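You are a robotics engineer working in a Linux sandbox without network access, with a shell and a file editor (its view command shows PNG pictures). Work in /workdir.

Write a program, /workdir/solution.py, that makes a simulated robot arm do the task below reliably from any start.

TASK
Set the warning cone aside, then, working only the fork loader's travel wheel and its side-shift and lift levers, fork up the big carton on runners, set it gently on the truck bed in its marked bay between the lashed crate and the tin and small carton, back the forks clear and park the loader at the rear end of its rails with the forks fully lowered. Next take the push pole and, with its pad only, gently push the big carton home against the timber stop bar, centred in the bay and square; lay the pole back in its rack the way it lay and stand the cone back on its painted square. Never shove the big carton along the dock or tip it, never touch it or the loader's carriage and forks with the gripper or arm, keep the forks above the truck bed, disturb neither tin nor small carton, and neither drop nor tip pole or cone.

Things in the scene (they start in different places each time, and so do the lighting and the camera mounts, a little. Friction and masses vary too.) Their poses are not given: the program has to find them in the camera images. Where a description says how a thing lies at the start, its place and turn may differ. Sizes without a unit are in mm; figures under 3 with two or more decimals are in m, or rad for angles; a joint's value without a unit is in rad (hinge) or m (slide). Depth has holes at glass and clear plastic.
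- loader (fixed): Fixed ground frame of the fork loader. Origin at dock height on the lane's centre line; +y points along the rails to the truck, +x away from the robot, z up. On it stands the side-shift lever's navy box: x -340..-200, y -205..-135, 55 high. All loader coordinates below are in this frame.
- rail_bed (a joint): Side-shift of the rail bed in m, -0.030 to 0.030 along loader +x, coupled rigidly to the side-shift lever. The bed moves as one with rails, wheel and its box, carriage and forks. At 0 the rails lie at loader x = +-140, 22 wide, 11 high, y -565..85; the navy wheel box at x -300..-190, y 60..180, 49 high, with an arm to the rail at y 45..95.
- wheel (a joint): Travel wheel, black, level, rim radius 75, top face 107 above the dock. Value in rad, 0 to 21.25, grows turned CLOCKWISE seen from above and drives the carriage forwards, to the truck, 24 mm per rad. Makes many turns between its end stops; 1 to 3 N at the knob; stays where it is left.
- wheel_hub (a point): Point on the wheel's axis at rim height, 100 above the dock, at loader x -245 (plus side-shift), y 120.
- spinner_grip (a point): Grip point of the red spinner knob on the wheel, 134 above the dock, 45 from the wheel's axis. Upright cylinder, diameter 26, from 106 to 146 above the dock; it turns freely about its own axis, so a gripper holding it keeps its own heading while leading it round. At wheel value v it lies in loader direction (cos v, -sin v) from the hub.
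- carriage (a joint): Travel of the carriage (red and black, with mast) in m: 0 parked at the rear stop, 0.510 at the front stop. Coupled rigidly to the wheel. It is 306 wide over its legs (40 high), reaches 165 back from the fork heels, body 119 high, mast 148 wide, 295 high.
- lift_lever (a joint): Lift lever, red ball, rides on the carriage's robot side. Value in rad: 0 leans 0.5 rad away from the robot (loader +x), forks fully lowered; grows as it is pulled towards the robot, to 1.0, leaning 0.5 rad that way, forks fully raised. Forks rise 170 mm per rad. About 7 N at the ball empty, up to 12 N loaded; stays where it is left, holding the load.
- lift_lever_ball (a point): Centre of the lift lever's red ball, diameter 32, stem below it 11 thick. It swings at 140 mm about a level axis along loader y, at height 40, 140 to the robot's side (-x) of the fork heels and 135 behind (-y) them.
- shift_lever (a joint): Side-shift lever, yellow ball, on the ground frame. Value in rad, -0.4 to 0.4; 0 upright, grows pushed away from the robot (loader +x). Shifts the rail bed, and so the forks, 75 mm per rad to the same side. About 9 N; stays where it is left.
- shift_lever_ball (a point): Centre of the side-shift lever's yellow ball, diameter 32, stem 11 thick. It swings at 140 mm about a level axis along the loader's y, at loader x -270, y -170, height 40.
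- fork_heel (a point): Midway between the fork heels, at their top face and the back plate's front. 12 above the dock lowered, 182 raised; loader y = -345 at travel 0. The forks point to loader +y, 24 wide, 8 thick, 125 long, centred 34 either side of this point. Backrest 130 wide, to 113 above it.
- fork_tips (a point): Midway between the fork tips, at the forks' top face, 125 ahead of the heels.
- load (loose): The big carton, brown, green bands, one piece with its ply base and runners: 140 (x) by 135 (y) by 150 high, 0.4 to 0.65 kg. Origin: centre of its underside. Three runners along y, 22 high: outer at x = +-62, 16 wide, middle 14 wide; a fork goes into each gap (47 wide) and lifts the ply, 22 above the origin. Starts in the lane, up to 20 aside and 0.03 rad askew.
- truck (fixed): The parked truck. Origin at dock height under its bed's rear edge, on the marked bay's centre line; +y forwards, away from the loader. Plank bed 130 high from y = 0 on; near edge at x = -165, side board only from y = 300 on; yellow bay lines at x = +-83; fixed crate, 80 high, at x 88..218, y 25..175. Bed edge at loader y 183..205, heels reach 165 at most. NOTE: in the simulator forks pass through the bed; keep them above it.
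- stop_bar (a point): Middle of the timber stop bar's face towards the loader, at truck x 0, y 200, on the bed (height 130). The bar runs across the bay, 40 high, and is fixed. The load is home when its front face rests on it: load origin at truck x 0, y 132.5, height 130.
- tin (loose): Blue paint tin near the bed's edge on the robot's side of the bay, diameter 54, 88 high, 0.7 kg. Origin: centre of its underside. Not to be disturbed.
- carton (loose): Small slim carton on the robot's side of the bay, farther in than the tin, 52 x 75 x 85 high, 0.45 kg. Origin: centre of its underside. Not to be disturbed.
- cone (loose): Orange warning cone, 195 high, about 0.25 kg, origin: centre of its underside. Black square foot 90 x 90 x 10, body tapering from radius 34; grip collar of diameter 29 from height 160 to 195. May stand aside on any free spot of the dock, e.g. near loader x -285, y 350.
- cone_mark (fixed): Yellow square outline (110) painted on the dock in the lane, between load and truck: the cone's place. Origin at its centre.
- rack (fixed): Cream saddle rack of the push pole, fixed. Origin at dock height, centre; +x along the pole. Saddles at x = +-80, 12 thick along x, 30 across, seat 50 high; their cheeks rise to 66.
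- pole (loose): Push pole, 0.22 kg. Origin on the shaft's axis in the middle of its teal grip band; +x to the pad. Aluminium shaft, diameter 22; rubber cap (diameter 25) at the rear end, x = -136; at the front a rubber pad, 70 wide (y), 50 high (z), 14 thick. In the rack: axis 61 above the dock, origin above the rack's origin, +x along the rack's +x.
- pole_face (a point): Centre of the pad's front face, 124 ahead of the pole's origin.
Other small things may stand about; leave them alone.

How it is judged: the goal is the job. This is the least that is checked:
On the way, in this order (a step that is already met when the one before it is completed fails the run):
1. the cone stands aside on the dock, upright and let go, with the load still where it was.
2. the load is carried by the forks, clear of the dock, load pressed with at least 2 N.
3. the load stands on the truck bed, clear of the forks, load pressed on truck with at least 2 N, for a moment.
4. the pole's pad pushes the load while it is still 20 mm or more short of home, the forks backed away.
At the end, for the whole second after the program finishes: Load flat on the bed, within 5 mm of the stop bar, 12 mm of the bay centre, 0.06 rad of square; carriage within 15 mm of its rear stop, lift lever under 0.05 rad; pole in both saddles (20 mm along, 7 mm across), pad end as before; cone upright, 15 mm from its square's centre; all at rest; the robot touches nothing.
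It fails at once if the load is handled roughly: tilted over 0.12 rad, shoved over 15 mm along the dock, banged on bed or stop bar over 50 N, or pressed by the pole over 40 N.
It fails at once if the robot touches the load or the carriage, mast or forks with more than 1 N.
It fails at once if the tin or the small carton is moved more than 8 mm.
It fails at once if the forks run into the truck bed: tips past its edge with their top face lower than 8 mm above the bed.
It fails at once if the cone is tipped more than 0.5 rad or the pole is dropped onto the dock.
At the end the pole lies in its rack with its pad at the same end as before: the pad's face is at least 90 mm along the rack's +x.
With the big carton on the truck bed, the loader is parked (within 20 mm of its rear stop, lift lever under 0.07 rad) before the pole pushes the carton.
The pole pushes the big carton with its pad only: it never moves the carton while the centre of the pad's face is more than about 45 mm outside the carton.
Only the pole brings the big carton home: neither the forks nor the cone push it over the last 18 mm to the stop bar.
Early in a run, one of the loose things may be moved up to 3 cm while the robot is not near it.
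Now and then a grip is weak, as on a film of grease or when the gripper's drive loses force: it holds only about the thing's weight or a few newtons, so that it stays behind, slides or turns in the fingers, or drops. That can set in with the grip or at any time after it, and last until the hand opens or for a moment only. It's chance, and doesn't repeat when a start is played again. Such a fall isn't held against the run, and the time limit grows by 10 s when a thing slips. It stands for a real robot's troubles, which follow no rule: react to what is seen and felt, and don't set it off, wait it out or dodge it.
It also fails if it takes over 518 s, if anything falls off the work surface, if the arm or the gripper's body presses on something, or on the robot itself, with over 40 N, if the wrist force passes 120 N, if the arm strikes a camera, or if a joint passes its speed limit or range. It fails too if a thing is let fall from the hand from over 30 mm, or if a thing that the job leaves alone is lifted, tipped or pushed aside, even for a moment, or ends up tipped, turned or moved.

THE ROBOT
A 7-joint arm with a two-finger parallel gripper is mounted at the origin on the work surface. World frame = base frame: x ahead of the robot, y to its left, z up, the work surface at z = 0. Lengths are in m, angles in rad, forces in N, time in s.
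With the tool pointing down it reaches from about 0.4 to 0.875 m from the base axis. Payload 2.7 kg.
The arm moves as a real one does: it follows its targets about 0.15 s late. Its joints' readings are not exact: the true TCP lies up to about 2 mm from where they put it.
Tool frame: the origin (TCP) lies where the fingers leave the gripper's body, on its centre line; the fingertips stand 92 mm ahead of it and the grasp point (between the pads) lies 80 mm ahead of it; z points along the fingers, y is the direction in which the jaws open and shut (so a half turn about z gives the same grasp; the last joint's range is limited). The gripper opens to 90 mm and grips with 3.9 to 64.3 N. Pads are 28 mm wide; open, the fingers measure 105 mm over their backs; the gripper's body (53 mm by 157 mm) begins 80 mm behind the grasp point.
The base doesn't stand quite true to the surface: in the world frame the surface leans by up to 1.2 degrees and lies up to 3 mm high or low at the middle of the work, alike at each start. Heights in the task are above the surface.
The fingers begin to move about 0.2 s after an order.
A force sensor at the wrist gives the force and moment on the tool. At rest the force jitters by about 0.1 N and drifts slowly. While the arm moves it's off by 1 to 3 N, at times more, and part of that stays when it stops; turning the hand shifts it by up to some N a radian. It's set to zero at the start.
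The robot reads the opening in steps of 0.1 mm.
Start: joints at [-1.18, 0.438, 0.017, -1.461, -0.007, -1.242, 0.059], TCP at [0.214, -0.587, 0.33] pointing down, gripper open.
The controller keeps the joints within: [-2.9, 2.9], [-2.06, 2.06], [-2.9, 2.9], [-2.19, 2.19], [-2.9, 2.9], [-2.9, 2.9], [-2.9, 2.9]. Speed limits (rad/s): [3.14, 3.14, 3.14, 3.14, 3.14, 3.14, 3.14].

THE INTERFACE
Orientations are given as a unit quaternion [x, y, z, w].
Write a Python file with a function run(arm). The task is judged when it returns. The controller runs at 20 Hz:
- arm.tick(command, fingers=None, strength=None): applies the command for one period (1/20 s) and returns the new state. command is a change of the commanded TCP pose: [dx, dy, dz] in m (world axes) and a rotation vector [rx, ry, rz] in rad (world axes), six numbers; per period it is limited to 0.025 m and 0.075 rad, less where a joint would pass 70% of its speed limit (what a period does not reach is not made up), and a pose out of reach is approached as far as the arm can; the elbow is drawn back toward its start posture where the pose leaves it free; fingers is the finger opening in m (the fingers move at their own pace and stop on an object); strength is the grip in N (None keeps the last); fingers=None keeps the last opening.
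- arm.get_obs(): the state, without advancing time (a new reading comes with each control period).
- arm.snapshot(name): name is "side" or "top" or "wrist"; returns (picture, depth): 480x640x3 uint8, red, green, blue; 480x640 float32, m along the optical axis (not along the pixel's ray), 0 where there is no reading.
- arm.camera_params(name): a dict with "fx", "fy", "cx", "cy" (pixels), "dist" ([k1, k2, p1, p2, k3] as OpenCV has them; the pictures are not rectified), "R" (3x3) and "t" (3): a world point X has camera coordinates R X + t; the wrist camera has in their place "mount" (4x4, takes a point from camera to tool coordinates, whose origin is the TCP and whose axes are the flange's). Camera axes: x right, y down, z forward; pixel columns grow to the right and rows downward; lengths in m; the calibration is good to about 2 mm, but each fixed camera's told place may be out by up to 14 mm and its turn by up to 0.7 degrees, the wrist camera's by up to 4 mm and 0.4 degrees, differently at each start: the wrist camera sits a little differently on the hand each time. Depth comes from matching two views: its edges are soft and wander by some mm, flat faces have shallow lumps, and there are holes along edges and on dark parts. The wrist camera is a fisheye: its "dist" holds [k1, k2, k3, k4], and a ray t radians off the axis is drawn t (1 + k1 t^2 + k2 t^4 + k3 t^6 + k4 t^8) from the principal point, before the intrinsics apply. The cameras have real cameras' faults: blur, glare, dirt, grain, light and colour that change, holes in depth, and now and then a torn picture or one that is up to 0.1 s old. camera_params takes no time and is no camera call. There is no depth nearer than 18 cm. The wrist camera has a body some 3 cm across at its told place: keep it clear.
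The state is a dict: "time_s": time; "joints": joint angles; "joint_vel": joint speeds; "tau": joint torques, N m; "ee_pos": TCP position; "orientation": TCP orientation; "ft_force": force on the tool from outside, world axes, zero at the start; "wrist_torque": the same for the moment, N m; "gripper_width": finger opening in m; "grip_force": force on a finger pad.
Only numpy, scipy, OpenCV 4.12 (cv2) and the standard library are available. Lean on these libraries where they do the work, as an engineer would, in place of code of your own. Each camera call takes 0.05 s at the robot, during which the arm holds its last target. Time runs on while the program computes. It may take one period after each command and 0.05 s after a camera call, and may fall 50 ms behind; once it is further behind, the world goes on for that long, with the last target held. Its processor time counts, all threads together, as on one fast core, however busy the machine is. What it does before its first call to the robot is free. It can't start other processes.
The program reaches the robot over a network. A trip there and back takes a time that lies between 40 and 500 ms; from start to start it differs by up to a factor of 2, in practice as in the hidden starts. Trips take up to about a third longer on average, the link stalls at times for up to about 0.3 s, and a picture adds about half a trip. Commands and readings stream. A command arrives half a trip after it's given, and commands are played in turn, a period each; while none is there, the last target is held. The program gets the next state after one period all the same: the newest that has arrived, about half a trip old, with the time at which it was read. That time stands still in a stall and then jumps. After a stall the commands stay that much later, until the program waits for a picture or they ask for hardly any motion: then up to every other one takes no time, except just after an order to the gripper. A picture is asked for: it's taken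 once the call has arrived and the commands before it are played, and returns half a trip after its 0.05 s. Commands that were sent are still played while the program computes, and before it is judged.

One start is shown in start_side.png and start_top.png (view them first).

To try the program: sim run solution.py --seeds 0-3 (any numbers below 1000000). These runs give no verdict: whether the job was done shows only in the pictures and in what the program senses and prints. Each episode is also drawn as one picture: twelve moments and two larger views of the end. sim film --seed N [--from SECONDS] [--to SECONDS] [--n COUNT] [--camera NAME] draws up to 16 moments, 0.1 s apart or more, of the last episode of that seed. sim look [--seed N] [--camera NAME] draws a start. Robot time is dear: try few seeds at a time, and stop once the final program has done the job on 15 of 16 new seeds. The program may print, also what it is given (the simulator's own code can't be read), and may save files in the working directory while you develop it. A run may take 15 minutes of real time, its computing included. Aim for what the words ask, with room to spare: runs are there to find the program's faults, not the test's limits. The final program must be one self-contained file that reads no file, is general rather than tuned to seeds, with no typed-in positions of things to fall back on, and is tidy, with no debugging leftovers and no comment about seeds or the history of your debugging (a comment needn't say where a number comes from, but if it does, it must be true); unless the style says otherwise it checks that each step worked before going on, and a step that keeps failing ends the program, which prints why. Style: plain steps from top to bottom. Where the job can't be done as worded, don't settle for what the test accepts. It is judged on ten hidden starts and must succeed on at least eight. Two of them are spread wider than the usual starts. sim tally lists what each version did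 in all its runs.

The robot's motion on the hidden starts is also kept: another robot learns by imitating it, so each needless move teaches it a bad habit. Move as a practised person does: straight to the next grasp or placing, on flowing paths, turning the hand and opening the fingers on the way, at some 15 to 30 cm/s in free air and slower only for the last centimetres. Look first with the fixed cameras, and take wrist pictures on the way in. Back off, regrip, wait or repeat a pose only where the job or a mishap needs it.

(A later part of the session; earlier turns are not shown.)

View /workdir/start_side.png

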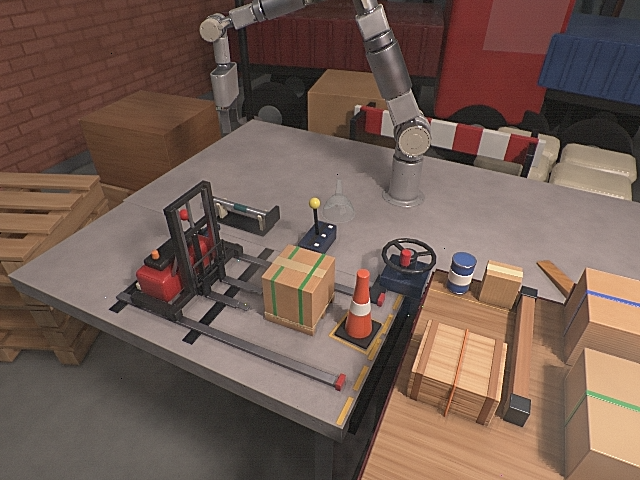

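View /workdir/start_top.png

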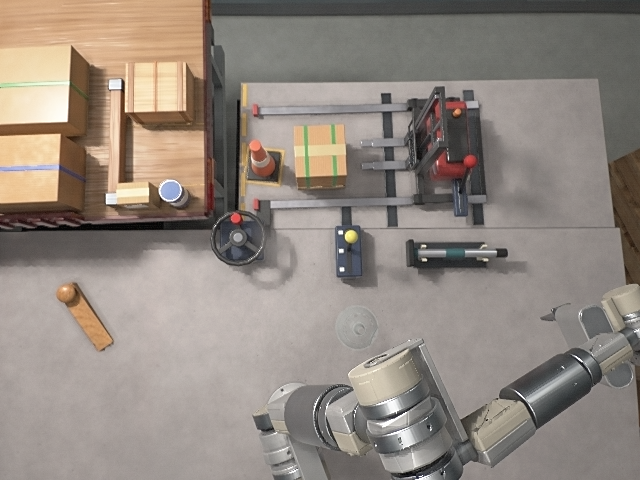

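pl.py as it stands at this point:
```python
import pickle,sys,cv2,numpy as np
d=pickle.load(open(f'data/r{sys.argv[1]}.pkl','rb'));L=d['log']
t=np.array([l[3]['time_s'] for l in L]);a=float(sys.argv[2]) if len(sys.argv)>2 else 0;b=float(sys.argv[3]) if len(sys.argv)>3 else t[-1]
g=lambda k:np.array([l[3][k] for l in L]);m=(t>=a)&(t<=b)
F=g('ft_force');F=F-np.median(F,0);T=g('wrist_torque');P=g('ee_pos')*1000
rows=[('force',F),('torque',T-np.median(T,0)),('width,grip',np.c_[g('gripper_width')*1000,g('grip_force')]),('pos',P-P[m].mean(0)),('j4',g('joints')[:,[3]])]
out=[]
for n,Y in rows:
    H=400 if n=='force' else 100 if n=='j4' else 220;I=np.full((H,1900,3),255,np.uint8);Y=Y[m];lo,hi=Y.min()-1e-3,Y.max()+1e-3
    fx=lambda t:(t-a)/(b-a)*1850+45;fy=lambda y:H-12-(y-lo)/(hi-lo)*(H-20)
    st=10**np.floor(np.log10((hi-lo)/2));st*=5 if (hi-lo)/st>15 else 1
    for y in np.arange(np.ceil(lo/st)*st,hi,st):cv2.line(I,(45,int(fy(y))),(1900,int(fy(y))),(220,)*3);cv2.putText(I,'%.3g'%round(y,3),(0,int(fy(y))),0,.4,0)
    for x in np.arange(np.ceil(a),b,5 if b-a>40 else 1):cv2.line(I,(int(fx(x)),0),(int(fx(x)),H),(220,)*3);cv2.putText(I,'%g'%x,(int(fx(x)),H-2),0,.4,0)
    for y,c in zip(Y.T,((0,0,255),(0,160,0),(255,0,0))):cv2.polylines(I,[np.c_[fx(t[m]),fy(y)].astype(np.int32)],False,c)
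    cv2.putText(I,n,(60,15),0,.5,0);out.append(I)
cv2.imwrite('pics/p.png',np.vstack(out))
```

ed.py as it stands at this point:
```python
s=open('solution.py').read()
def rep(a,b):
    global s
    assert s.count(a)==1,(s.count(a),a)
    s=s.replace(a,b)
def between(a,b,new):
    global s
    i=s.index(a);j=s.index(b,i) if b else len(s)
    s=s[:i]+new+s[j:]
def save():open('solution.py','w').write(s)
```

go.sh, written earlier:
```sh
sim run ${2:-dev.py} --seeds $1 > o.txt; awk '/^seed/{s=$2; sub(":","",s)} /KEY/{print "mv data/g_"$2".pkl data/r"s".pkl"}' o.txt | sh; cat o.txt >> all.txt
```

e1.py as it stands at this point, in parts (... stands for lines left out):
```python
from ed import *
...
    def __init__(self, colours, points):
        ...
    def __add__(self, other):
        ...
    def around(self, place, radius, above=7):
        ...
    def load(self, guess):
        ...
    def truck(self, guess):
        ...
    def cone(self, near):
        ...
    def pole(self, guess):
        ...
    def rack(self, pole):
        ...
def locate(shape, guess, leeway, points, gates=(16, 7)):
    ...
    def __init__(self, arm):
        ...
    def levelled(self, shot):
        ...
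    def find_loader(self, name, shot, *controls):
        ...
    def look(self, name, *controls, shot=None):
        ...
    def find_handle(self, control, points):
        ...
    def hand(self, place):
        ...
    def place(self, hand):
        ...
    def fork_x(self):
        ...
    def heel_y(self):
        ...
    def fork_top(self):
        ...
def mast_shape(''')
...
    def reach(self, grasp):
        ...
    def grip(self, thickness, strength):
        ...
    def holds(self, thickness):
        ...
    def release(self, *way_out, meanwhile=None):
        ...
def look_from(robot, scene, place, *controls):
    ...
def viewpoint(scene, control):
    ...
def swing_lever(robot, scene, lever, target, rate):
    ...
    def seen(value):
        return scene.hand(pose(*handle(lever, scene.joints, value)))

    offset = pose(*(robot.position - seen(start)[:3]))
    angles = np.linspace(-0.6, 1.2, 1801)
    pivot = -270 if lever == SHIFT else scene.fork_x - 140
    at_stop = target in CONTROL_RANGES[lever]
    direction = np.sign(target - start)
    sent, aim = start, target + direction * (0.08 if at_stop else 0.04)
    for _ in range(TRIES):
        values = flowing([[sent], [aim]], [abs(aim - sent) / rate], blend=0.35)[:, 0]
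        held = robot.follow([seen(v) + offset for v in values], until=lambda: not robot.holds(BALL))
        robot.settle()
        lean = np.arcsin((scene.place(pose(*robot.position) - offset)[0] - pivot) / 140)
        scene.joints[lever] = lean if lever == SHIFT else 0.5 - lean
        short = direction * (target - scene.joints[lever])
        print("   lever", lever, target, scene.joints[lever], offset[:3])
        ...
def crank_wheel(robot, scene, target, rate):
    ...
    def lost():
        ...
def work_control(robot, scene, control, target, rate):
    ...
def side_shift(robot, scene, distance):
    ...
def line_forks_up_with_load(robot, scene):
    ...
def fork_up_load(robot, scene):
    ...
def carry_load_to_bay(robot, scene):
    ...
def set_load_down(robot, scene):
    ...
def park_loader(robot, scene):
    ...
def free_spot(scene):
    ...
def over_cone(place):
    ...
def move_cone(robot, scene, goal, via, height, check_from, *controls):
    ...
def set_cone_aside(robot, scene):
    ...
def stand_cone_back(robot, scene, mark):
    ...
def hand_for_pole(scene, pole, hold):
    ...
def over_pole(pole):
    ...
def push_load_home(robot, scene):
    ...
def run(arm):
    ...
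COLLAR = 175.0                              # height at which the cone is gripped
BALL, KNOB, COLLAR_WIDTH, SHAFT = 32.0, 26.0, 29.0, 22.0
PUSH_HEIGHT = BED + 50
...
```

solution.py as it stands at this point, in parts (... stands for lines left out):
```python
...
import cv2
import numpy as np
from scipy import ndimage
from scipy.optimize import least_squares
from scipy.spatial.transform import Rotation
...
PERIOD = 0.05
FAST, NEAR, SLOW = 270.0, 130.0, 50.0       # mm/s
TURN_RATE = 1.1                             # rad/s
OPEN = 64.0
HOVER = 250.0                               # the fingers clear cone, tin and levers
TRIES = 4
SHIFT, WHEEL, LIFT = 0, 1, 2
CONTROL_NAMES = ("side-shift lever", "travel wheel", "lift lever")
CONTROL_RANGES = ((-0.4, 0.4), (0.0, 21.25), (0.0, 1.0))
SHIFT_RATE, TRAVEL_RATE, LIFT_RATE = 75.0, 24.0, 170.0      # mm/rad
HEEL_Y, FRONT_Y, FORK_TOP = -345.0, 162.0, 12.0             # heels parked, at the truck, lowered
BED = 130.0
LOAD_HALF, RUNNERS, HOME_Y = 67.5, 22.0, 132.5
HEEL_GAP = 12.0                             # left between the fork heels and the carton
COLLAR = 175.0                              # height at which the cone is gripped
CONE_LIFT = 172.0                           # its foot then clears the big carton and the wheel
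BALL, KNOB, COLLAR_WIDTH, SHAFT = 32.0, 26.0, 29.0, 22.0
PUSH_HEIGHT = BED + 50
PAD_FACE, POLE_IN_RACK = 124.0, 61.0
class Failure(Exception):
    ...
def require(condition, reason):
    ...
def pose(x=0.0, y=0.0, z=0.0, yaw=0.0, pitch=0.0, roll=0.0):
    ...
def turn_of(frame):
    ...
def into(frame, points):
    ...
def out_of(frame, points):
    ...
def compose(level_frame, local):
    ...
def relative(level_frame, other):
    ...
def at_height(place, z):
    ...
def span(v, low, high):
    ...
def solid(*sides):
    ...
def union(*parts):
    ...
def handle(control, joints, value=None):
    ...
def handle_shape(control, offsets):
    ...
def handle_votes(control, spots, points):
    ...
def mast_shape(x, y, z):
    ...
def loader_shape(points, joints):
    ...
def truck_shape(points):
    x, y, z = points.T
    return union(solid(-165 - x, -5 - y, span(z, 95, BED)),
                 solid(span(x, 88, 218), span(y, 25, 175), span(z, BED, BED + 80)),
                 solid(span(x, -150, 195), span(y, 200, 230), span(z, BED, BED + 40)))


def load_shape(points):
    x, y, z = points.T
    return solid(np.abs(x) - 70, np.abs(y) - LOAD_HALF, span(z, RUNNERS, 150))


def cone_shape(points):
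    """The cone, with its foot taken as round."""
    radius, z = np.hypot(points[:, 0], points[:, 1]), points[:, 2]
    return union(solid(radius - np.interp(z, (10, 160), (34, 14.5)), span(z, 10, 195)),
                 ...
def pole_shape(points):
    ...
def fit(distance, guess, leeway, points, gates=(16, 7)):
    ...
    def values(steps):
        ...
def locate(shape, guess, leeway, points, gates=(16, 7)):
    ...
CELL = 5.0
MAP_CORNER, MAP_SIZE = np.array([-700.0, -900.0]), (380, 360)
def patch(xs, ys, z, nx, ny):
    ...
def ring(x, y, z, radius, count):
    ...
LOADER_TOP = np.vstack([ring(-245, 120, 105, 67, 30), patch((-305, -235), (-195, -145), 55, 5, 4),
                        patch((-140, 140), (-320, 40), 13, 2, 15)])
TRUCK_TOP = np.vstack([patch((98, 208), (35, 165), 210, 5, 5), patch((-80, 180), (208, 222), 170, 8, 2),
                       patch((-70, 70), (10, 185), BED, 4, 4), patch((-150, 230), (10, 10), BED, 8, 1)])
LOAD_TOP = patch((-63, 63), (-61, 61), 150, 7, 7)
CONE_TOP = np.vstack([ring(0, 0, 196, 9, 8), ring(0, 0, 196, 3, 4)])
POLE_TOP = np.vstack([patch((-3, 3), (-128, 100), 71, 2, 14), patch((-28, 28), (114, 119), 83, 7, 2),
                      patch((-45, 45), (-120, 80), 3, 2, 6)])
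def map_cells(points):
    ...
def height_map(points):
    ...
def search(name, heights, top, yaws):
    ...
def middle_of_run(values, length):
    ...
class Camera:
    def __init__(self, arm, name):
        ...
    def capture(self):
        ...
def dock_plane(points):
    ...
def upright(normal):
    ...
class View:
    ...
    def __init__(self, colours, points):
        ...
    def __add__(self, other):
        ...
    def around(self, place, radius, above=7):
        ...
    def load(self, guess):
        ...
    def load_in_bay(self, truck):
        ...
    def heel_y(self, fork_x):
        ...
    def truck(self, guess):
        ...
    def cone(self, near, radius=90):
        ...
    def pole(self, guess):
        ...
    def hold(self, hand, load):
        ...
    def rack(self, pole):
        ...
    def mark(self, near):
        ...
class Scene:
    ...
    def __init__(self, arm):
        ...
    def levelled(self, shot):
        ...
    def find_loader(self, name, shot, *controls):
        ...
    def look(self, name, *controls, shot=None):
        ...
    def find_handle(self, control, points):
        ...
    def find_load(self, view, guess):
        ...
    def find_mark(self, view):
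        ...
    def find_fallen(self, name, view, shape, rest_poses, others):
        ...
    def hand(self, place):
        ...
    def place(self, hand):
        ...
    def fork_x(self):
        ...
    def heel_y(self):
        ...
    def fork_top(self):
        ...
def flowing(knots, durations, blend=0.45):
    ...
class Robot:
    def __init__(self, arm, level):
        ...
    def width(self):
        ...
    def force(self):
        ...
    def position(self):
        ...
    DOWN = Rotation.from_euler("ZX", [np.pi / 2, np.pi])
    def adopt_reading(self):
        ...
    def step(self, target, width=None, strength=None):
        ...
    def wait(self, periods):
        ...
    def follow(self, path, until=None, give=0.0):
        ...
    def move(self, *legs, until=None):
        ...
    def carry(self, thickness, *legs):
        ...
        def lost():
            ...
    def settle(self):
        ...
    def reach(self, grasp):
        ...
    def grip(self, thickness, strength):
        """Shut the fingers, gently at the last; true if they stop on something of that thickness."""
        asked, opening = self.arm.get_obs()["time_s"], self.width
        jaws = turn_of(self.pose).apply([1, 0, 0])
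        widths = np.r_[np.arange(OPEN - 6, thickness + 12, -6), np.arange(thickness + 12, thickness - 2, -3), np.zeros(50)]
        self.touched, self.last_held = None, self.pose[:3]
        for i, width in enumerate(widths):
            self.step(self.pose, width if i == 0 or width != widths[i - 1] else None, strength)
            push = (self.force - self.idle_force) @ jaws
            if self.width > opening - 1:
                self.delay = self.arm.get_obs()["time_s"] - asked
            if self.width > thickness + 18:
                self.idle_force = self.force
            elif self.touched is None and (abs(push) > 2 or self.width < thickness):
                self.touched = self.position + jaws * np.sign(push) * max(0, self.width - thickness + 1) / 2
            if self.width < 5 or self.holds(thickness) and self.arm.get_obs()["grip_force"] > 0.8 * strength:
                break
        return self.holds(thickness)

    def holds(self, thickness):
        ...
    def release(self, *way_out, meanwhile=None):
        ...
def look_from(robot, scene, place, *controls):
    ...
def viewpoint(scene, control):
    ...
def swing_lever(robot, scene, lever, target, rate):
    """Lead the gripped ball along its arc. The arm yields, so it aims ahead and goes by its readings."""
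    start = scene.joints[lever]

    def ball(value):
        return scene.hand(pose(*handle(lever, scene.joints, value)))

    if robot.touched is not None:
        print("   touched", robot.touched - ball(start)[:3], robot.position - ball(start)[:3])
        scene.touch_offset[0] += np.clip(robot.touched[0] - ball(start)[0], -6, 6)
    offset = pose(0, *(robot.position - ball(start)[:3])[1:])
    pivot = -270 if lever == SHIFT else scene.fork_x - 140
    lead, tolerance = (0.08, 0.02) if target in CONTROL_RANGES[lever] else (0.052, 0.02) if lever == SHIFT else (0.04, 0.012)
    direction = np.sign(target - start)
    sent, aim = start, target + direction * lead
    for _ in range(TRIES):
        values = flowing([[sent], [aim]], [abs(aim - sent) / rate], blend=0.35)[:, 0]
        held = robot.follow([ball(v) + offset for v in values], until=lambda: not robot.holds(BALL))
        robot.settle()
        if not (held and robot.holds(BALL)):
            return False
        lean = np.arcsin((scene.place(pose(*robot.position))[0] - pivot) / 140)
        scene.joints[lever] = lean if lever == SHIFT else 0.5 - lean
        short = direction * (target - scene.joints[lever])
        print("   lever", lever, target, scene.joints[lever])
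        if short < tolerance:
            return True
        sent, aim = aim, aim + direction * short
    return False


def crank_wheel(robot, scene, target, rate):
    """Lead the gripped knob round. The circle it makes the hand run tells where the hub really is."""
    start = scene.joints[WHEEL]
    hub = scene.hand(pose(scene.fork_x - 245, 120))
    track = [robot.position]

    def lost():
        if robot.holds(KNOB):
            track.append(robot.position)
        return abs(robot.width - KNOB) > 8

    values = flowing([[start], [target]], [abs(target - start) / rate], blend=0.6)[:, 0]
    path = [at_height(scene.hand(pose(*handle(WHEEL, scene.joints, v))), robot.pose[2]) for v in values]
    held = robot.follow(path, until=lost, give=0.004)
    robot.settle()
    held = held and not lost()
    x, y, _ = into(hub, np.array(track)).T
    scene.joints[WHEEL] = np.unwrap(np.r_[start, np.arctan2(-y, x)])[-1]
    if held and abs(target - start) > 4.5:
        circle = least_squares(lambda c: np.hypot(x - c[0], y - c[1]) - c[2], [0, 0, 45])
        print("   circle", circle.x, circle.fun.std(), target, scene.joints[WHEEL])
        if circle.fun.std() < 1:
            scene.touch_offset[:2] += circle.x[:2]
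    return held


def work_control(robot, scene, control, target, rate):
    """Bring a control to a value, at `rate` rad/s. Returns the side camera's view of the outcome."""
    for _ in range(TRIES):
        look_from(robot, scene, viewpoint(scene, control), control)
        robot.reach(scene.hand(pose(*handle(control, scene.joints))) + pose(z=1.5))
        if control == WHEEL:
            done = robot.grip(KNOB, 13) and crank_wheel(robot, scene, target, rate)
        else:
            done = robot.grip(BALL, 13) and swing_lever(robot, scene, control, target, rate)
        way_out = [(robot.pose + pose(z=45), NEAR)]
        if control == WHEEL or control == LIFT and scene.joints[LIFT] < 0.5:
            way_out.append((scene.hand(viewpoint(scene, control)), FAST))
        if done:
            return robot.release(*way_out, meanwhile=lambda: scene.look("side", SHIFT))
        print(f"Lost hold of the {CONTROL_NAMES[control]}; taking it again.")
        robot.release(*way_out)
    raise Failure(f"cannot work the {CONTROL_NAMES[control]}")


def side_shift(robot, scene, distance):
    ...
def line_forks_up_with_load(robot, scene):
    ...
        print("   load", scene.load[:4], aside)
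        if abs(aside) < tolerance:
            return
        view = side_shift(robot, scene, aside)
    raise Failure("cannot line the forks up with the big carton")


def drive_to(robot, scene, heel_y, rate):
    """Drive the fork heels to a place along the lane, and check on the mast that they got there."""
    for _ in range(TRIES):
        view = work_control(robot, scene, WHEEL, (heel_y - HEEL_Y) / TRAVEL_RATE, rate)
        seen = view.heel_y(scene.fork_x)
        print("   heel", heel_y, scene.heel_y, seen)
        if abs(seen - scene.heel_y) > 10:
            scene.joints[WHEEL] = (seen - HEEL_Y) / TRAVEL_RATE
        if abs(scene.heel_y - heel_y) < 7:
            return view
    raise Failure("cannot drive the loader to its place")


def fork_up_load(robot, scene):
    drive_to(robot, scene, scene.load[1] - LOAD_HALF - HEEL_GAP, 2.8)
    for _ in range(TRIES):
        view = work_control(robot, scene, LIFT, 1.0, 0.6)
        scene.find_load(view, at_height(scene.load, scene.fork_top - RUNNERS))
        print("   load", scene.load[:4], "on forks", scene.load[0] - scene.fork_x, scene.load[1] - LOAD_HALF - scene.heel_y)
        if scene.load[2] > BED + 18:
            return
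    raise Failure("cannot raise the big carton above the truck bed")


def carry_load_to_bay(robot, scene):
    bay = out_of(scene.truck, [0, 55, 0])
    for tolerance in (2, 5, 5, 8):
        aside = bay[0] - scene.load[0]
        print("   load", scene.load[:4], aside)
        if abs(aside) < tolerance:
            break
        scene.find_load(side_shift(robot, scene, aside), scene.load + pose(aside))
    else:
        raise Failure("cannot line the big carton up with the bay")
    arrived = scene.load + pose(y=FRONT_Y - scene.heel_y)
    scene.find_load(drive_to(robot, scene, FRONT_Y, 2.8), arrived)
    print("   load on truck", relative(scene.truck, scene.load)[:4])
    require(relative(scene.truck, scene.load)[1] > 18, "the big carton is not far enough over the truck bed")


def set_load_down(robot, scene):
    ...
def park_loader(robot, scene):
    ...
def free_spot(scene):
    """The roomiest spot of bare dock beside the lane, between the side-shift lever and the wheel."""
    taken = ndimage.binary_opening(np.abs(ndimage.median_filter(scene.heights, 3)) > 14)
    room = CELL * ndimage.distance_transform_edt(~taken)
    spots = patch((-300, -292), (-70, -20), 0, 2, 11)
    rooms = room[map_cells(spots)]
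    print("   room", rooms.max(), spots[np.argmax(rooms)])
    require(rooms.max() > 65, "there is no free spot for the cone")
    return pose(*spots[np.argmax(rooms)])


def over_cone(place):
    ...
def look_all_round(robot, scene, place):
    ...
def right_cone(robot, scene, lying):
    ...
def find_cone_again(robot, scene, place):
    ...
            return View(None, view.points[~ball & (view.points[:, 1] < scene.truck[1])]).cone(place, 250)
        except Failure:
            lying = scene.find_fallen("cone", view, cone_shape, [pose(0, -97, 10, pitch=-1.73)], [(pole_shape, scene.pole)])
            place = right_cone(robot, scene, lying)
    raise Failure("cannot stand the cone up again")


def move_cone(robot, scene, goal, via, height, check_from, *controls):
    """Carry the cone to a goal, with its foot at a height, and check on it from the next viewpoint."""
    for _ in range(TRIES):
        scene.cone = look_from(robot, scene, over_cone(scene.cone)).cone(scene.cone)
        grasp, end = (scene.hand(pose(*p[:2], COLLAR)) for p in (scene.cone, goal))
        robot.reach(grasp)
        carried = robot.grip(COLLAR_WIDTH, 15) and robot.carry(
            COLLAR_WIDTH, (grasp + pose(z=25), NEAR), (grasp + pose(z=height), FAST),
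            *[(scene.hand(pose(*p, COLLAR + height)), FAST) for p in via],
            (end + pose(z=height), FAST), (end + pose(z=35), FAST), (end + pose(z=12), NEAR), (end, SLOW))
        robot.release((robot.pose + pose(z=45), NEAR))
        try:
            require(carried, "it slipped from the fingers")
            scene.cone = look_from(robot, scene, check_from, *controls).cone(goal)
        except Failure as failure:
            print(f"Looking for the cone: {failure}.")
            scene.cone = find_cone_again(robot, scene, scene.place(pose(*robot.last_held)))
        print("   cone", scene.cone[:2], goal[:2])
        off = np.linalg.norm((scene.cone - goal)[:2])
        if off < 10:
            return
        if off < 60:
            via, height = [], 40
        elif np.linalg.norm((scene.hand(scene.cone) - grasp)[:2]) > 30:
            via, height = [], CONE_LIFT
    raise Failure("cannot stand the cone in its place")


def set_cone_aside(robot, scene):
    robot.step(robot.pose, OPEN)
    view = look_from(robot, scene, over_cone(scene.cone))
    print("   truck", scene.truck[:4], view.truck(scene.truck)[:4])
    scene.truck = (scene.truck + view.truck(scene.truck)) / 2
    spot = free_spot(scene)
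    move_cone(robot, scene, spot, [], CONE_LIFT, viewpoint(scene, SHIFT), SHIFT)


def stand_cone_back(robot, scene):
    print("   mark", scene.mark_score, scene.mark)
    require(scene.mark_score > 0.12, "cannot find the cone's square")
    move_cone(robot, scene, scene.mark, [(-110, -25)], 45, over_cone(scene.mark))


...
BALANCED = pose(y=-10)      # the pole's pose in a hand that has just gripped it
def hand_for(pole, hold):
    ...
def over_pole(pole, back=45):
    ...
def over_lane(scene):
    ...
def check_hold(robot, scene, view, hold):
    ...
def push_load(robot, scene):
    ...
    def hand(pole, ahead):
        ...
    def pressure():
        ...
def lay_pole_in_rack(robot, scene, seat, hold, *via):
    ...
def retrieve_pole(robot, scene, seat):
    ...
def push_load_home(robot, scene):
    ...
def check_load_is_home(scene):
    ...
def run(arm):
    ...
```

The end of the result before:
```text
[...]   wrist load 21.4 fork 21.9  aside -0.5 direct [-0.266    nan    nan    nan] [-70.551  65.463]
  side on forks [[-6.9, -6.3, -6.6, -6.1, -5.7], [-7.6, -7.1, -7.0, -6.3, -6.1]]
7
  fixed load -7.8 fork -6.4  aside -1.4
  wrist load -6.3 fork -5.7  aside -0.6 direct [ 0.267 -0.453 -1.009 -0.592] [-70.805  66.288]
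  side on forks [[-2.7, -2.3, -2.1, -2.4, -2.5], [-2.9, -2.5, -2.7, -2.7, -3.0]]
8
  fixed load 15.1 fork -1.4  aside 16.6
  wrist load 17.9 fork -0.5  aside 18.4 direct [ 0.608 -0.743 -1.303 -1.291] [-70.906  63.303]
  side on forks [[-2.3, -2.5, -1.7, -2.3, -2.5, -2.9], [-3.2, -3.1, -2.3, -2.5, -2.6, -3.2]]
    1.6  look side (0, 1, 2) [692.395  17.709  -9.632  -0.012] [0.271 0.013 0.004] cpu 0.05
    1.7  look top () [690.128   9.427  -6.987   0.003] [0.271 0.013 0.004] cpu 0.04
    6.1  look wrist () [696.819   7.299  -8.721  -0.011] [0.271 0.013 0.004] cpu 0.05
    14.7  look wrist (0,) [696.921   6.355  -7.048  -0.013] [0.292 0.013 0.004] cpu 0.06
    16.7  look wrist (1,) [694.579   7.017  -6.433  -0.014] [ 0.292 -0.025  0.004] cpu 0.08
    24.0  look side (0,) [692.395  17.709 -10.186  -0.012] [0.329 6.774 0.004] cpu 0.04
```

```bash
cd /workdir; python3 pl.py 8 50 80
```

View /workdir/pics/p.png

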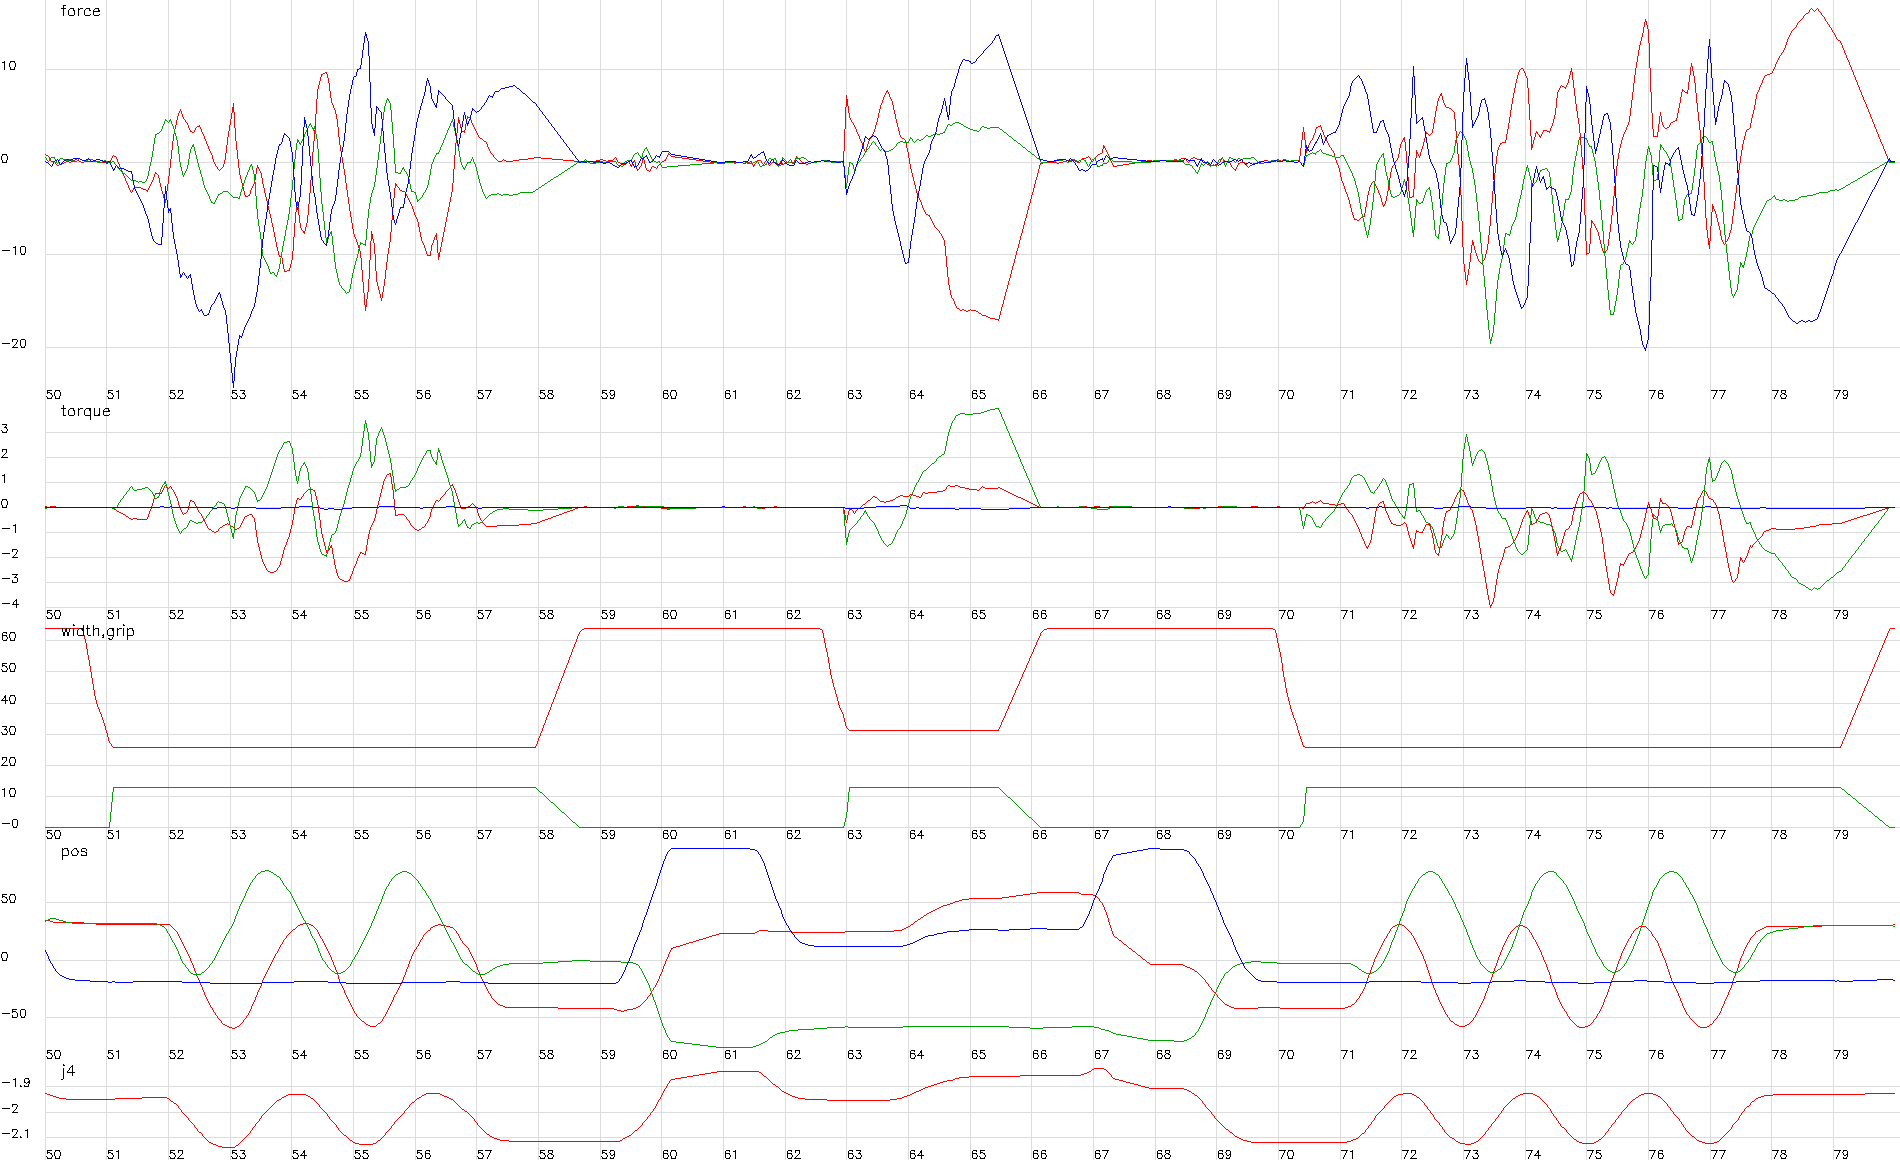

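```bash
cd /workdir; cat > e4.py <<'E'
from ed import *
rep('''def load_shape(points):
    x, y, z = points.T
    return solid(np.abs(x) - 70,''','''def load_shape(points):
    """The big carton, which is a little narrower than its ply base."""
    x, y, z = points.T
    return solid(np.abs(x) - 68.5,''')
rep('''    if robot.touched is not None:
        print("   touched", robot.touched - ball(start)[:3], robot.position - ball(start)[:3])
        scene.touch_offset[0] += np.clip(robot.touched[0] - ball(start)[0], -6, 6)
    offset = pose(0, *(robot.position - ball(start)[:3])[1:])
''','''    offset = pose(*(robot.touched - ball(start)[:3]))
''')
rep("scene.place(pose(*robot.position))[0] - pivot","scene.place(pose(*robot.position) - offset)[0] - pivot")
rep('''target, scene.joints[lever])''','''target, scene.joints[lever], offset[:3])''')
rep("(abs(push) > 2 or self.width < thickness)","(abs(push) > 2 or self.width < thickness or squeeze > 2)")
rep('''            push = (self.force''','''            squeeze = self.arm.get_obs()["grip_force"]
            push = (self.force''')
rep('''self.holds(thickness) and self.arm.get_obs()["grip_force"] > 0.8 * strength:
                break
        return self.holds(thickness)''','''self.holds(thickness) and squeeze > 0.8 * strength:
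                break
        return self.holds(thickness) and squeeze > 0.5 * strength''')
rep("np.zeros(50)]","np.zeros(32)]")
rep("true if they stop on something of that thickness.","true if they firmly hold something of that thickness.")
rep('''    start = scene.joints[WHEEL]
''','''    start = scene.joints[WHEEL]
    if abs(np.cos(start)) > 0.9:        # the jaws then cannot have turned the wheel as they shut
        scene.touch_offset[0] += robot.touched[0] - scene.hand(pose(*handle(WHEEL, scene.joints)))[0]
''')
rep("robot.grip(KNOB, 13)","robot.grip(KNOB, 8)");rep("give=0.004","give=0.002")
rep('''def drive_to(robot, scene, heel_y, rate):''','''def drive_to(robot, scene, heel_y):''')
rep("/ TRAVEL_RATE, rate)","/ TRAVEL_RATE, 2.6)");rep("HEEL_GAP, 2.8)","HEEL_GAP)");rep("FRONT_Y, 2.8)","FRONT_Y)");rep("1.5, 3.2)","1.5)")
rep("patch((-300, -292), (-70, -20), 0, 2, 11)","patch((-290, -290), (-70, -20), 0, 1, 11)")
rep('''def move_cone(robot, scene, goal, via, height, check_from, *controls):
    """Carry the cone to a goal, with its foot at a height, and check on it from the next viewpoint."""
''','''def move_cone(robot, scene, goal, end, tolerance, via, height, check):
    """Stand the cone at a goal, where the hand's pose is `end`, and see it there in the view `check` gives.

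    It is carried by way of the places `via`, with its foot at `height`.
    """
''')
rep("grasp, end = (scene.hand(pose(*p[:2], COLLAR)) for p in (scene.cone, goal))","grasp = scene.hand(pose(*scene.cone[:2], COLLAR))")
rep("look_from(robot, scene, check_from, *controls).cone(goal)","check().cone(goal)")
rep("if off < 10:","if off < tolerance:")
rep('''    spot = free_spot(scene)
    move_cone(robot, scene, spot, [], CONE_LIFT, viewpoint(scene, SHIFT), SHIFT)
''','''    scene.frames["lane"] = scene.frames["wrist"]
    scene.find_mark(view)
    spot = free_spot(scene)
    move_cone(robot, scene, spot, scene.hand(at_height(spot, COLLAR + 2)), tolerance=20, via=[], height=CONE_LIFT,
              check=lambda: look_from(robot, scene, viewpoint(scene, SHIFT), SHIFT))
''')
rep('''    move_cone(robot, scene, scene.mark, [(-110, -25)], 45, over_cone(scene.mark))
''','''    end = compose(scene.frames["lane"] + scene.touch_offset, pose(*scene.mark[:2], COLLAR))
    move_cone(robot, scene, scene.mark, end, tolerance=10, via=[(-110, -25)], height=45,
              check=lambda: look_from(robot, scene, over_cone(scene.mark)))
''')
save()
E
python3 e4.py
cat > inj.py <<'E'
import json,numpy as np
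D={};exec(open('dev.py').read(),D)
def run(arm):
    k=str(abs(hash(tuple(np.round(arm.camera_params('top')['t'],6))))%100000)
    faults=json.load(open('faults.json'))[k]   # [strength of that grip, nth such grip, start tick, ticks, extra opening or 0 for low force]
    class Inj(D['Rec']):
        n={};held=None;st=None;w=None
        def tick(s,c,fingers=None,strength=None):
            o=s.a.get_obs()
            if strength:s.st=strength
            if fingers is not None:s.w=fingers
            if fingers is not None and fingers>.06:s.held=None
            if s.held is None and s.w==0 and o['grip_force']>2:
                s.held=0;s.n[s.st]=s.n.get(s.st,0)+1;s.th={15:.029,13:.032,8:.026,25:.022,4:.029}[s.st]
            if s.held is not None:
                s.held+=1
                for st,n,t0,T,ex in faults:
                    if st==s.st and n==s.n[st]:
                        if s.held==t0:
                            print('%.1f INJECT'%o['time_s'],st,n,t0,T,ex)
                            if ex:fingers=s.th+ex/1000
                            else:strength=3.9
                        if s.held==t0+T:fingers,strength=0.,st
            return super().tick(c,fingers,strength)
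    D['run'](arm,Inj)
E
cat > faults.json <<'E'
{"13658":[[15,1,2,16,1],[8,1,20,25,3],[13,2,12,200,0],[25,1,2,16,1],[15,3,30,10,1]],
 "76244":[[15,1,36,10,1],[8,2,50,20,3],[25,1,55,10,1]],
 "52636":[[15,1,50,10,1],[13,3,5,200,0],[25,1,125,200,0]]}
E
sh go.sh 5-7 inj.py; grep -v ' look ' o.txt
```

```text
seed 5: ran (84.27 s, 1.05 s of it while the program computed)
  peaks (forces smoothed over 0.04 s; joint_speed as a share of its limit): {'wrist_N': 109.63, 'joint_speed': 0.55}
  printed:
    6.8    truck [-10.879 205.013   0.     -0.017] [-10.449 203.41    0.     -0.02 ]
    6.9    room 90.0 [-290.  -40.    0.]
    9.2 INJECT 15 1 2 16 1
    12.2 Looking for the cone: it slipped from the fingers.
    16.4    cone [ 7.92  60.696] [-290.  -40.]
    22.8 Looking for the cone: it slipped from the fingers.
    26.5    cone [ 7.404 60.482] [-290.  -40.]
    31.9 INJECT 15 3 30 10 1
    34.6 Looking for the cone: it slipped from the fingers.
    38.5    fallen cone [-261.679  126.742   96.848   -1.757   -2.07     0.   ] 1110 2161 [np.int64(963), np.int64(1110)]
    53.6    fallen cone [-320.013  -57.538   45.793    0.806   -1.739    0.   ] 3694 4230 [np.int64(3694), np.int64(1274)]
    69.8    fallen cone [-258.533  125.813   91.055   -1.805   -1.948    0.   ] 1285 2351 [np.int64(1005), np.int64(1285)]
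    82.7    fallen cone [-216.573  125.653   81.703    2.273   -1.745    0.   ] 1149 6385 [np.int64(1149), np.int64(1146)]
    82.7 Stopped: cannot make out how the cone lies.
    KEY 13658
seed 6: ran (61.47 s, 1.11 s of it while the program computed)
  peaks (forces smoothed over 0.04 s; joint_speed as a share of its limit): {'wrist_N': 38.25, 'joint_speed': 0.42}
  printed:
    6.1    truck [  4.051 187.065   0.      0.014] [  5.068 183.667   0.      0.013]
    6.2    room 91.92388155425118 [-290.  -35.    0.]
    10.1 INJECT 15 1 36 10 1
    12.4 Looking for the cone: it slipped from the fingers.
    15.6    fallen cone [-254.616  125.822   95.74    -1.756   -2.047    0.   ] 985 1894 [np.int64(807), np.int64(985)]
    30.1    fallen cone [-254.996  124.913   91.572   -1.788   -1.936    0.   ] 1045 1900 [np.int64(840), np.int64(1045)]
    41.9    fallen cone [-254.423  123.786   92.549   -1.767   -1.959    0.   ] 1082 1950 [np.int64(833), np.int64(1082)]
    53.8    fallen cone [-251.642  124.552   90.712   -1.785   -1.94     0.   ] 1128 1867 [np.int64(815), np.int64(1128)]
    59.8 Stopped: cannot stand the cone up again.
    KEY 76244
seed 7: stopped at 12.46 s: the force at the wrist passed 120 N (12.46 s, 0.51 s of it while the program computed)
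  peaks (forces smoothed over 0.04 s; joint_speed as a share of its limit): {'wrist_N': 120.39, 'joint_speed': 0.22}
  printed:
    6.6    truck [ 11.704 192.985   0.     -0.012] [  8.611 193.235   0.     -0.01 ]
    6.7    room 90.0 [-290.  -40.    0.]
    11.3 INJECT 15 1 50 10 1
seed 5 drawn, picture: /workdir/pics/film_27_5.png
seed 6 drawn, picture: /workdir/pics/film_27_6.png
seed 7 drawn, picture: /workdir/pics/film_27_7.png
3 run
```

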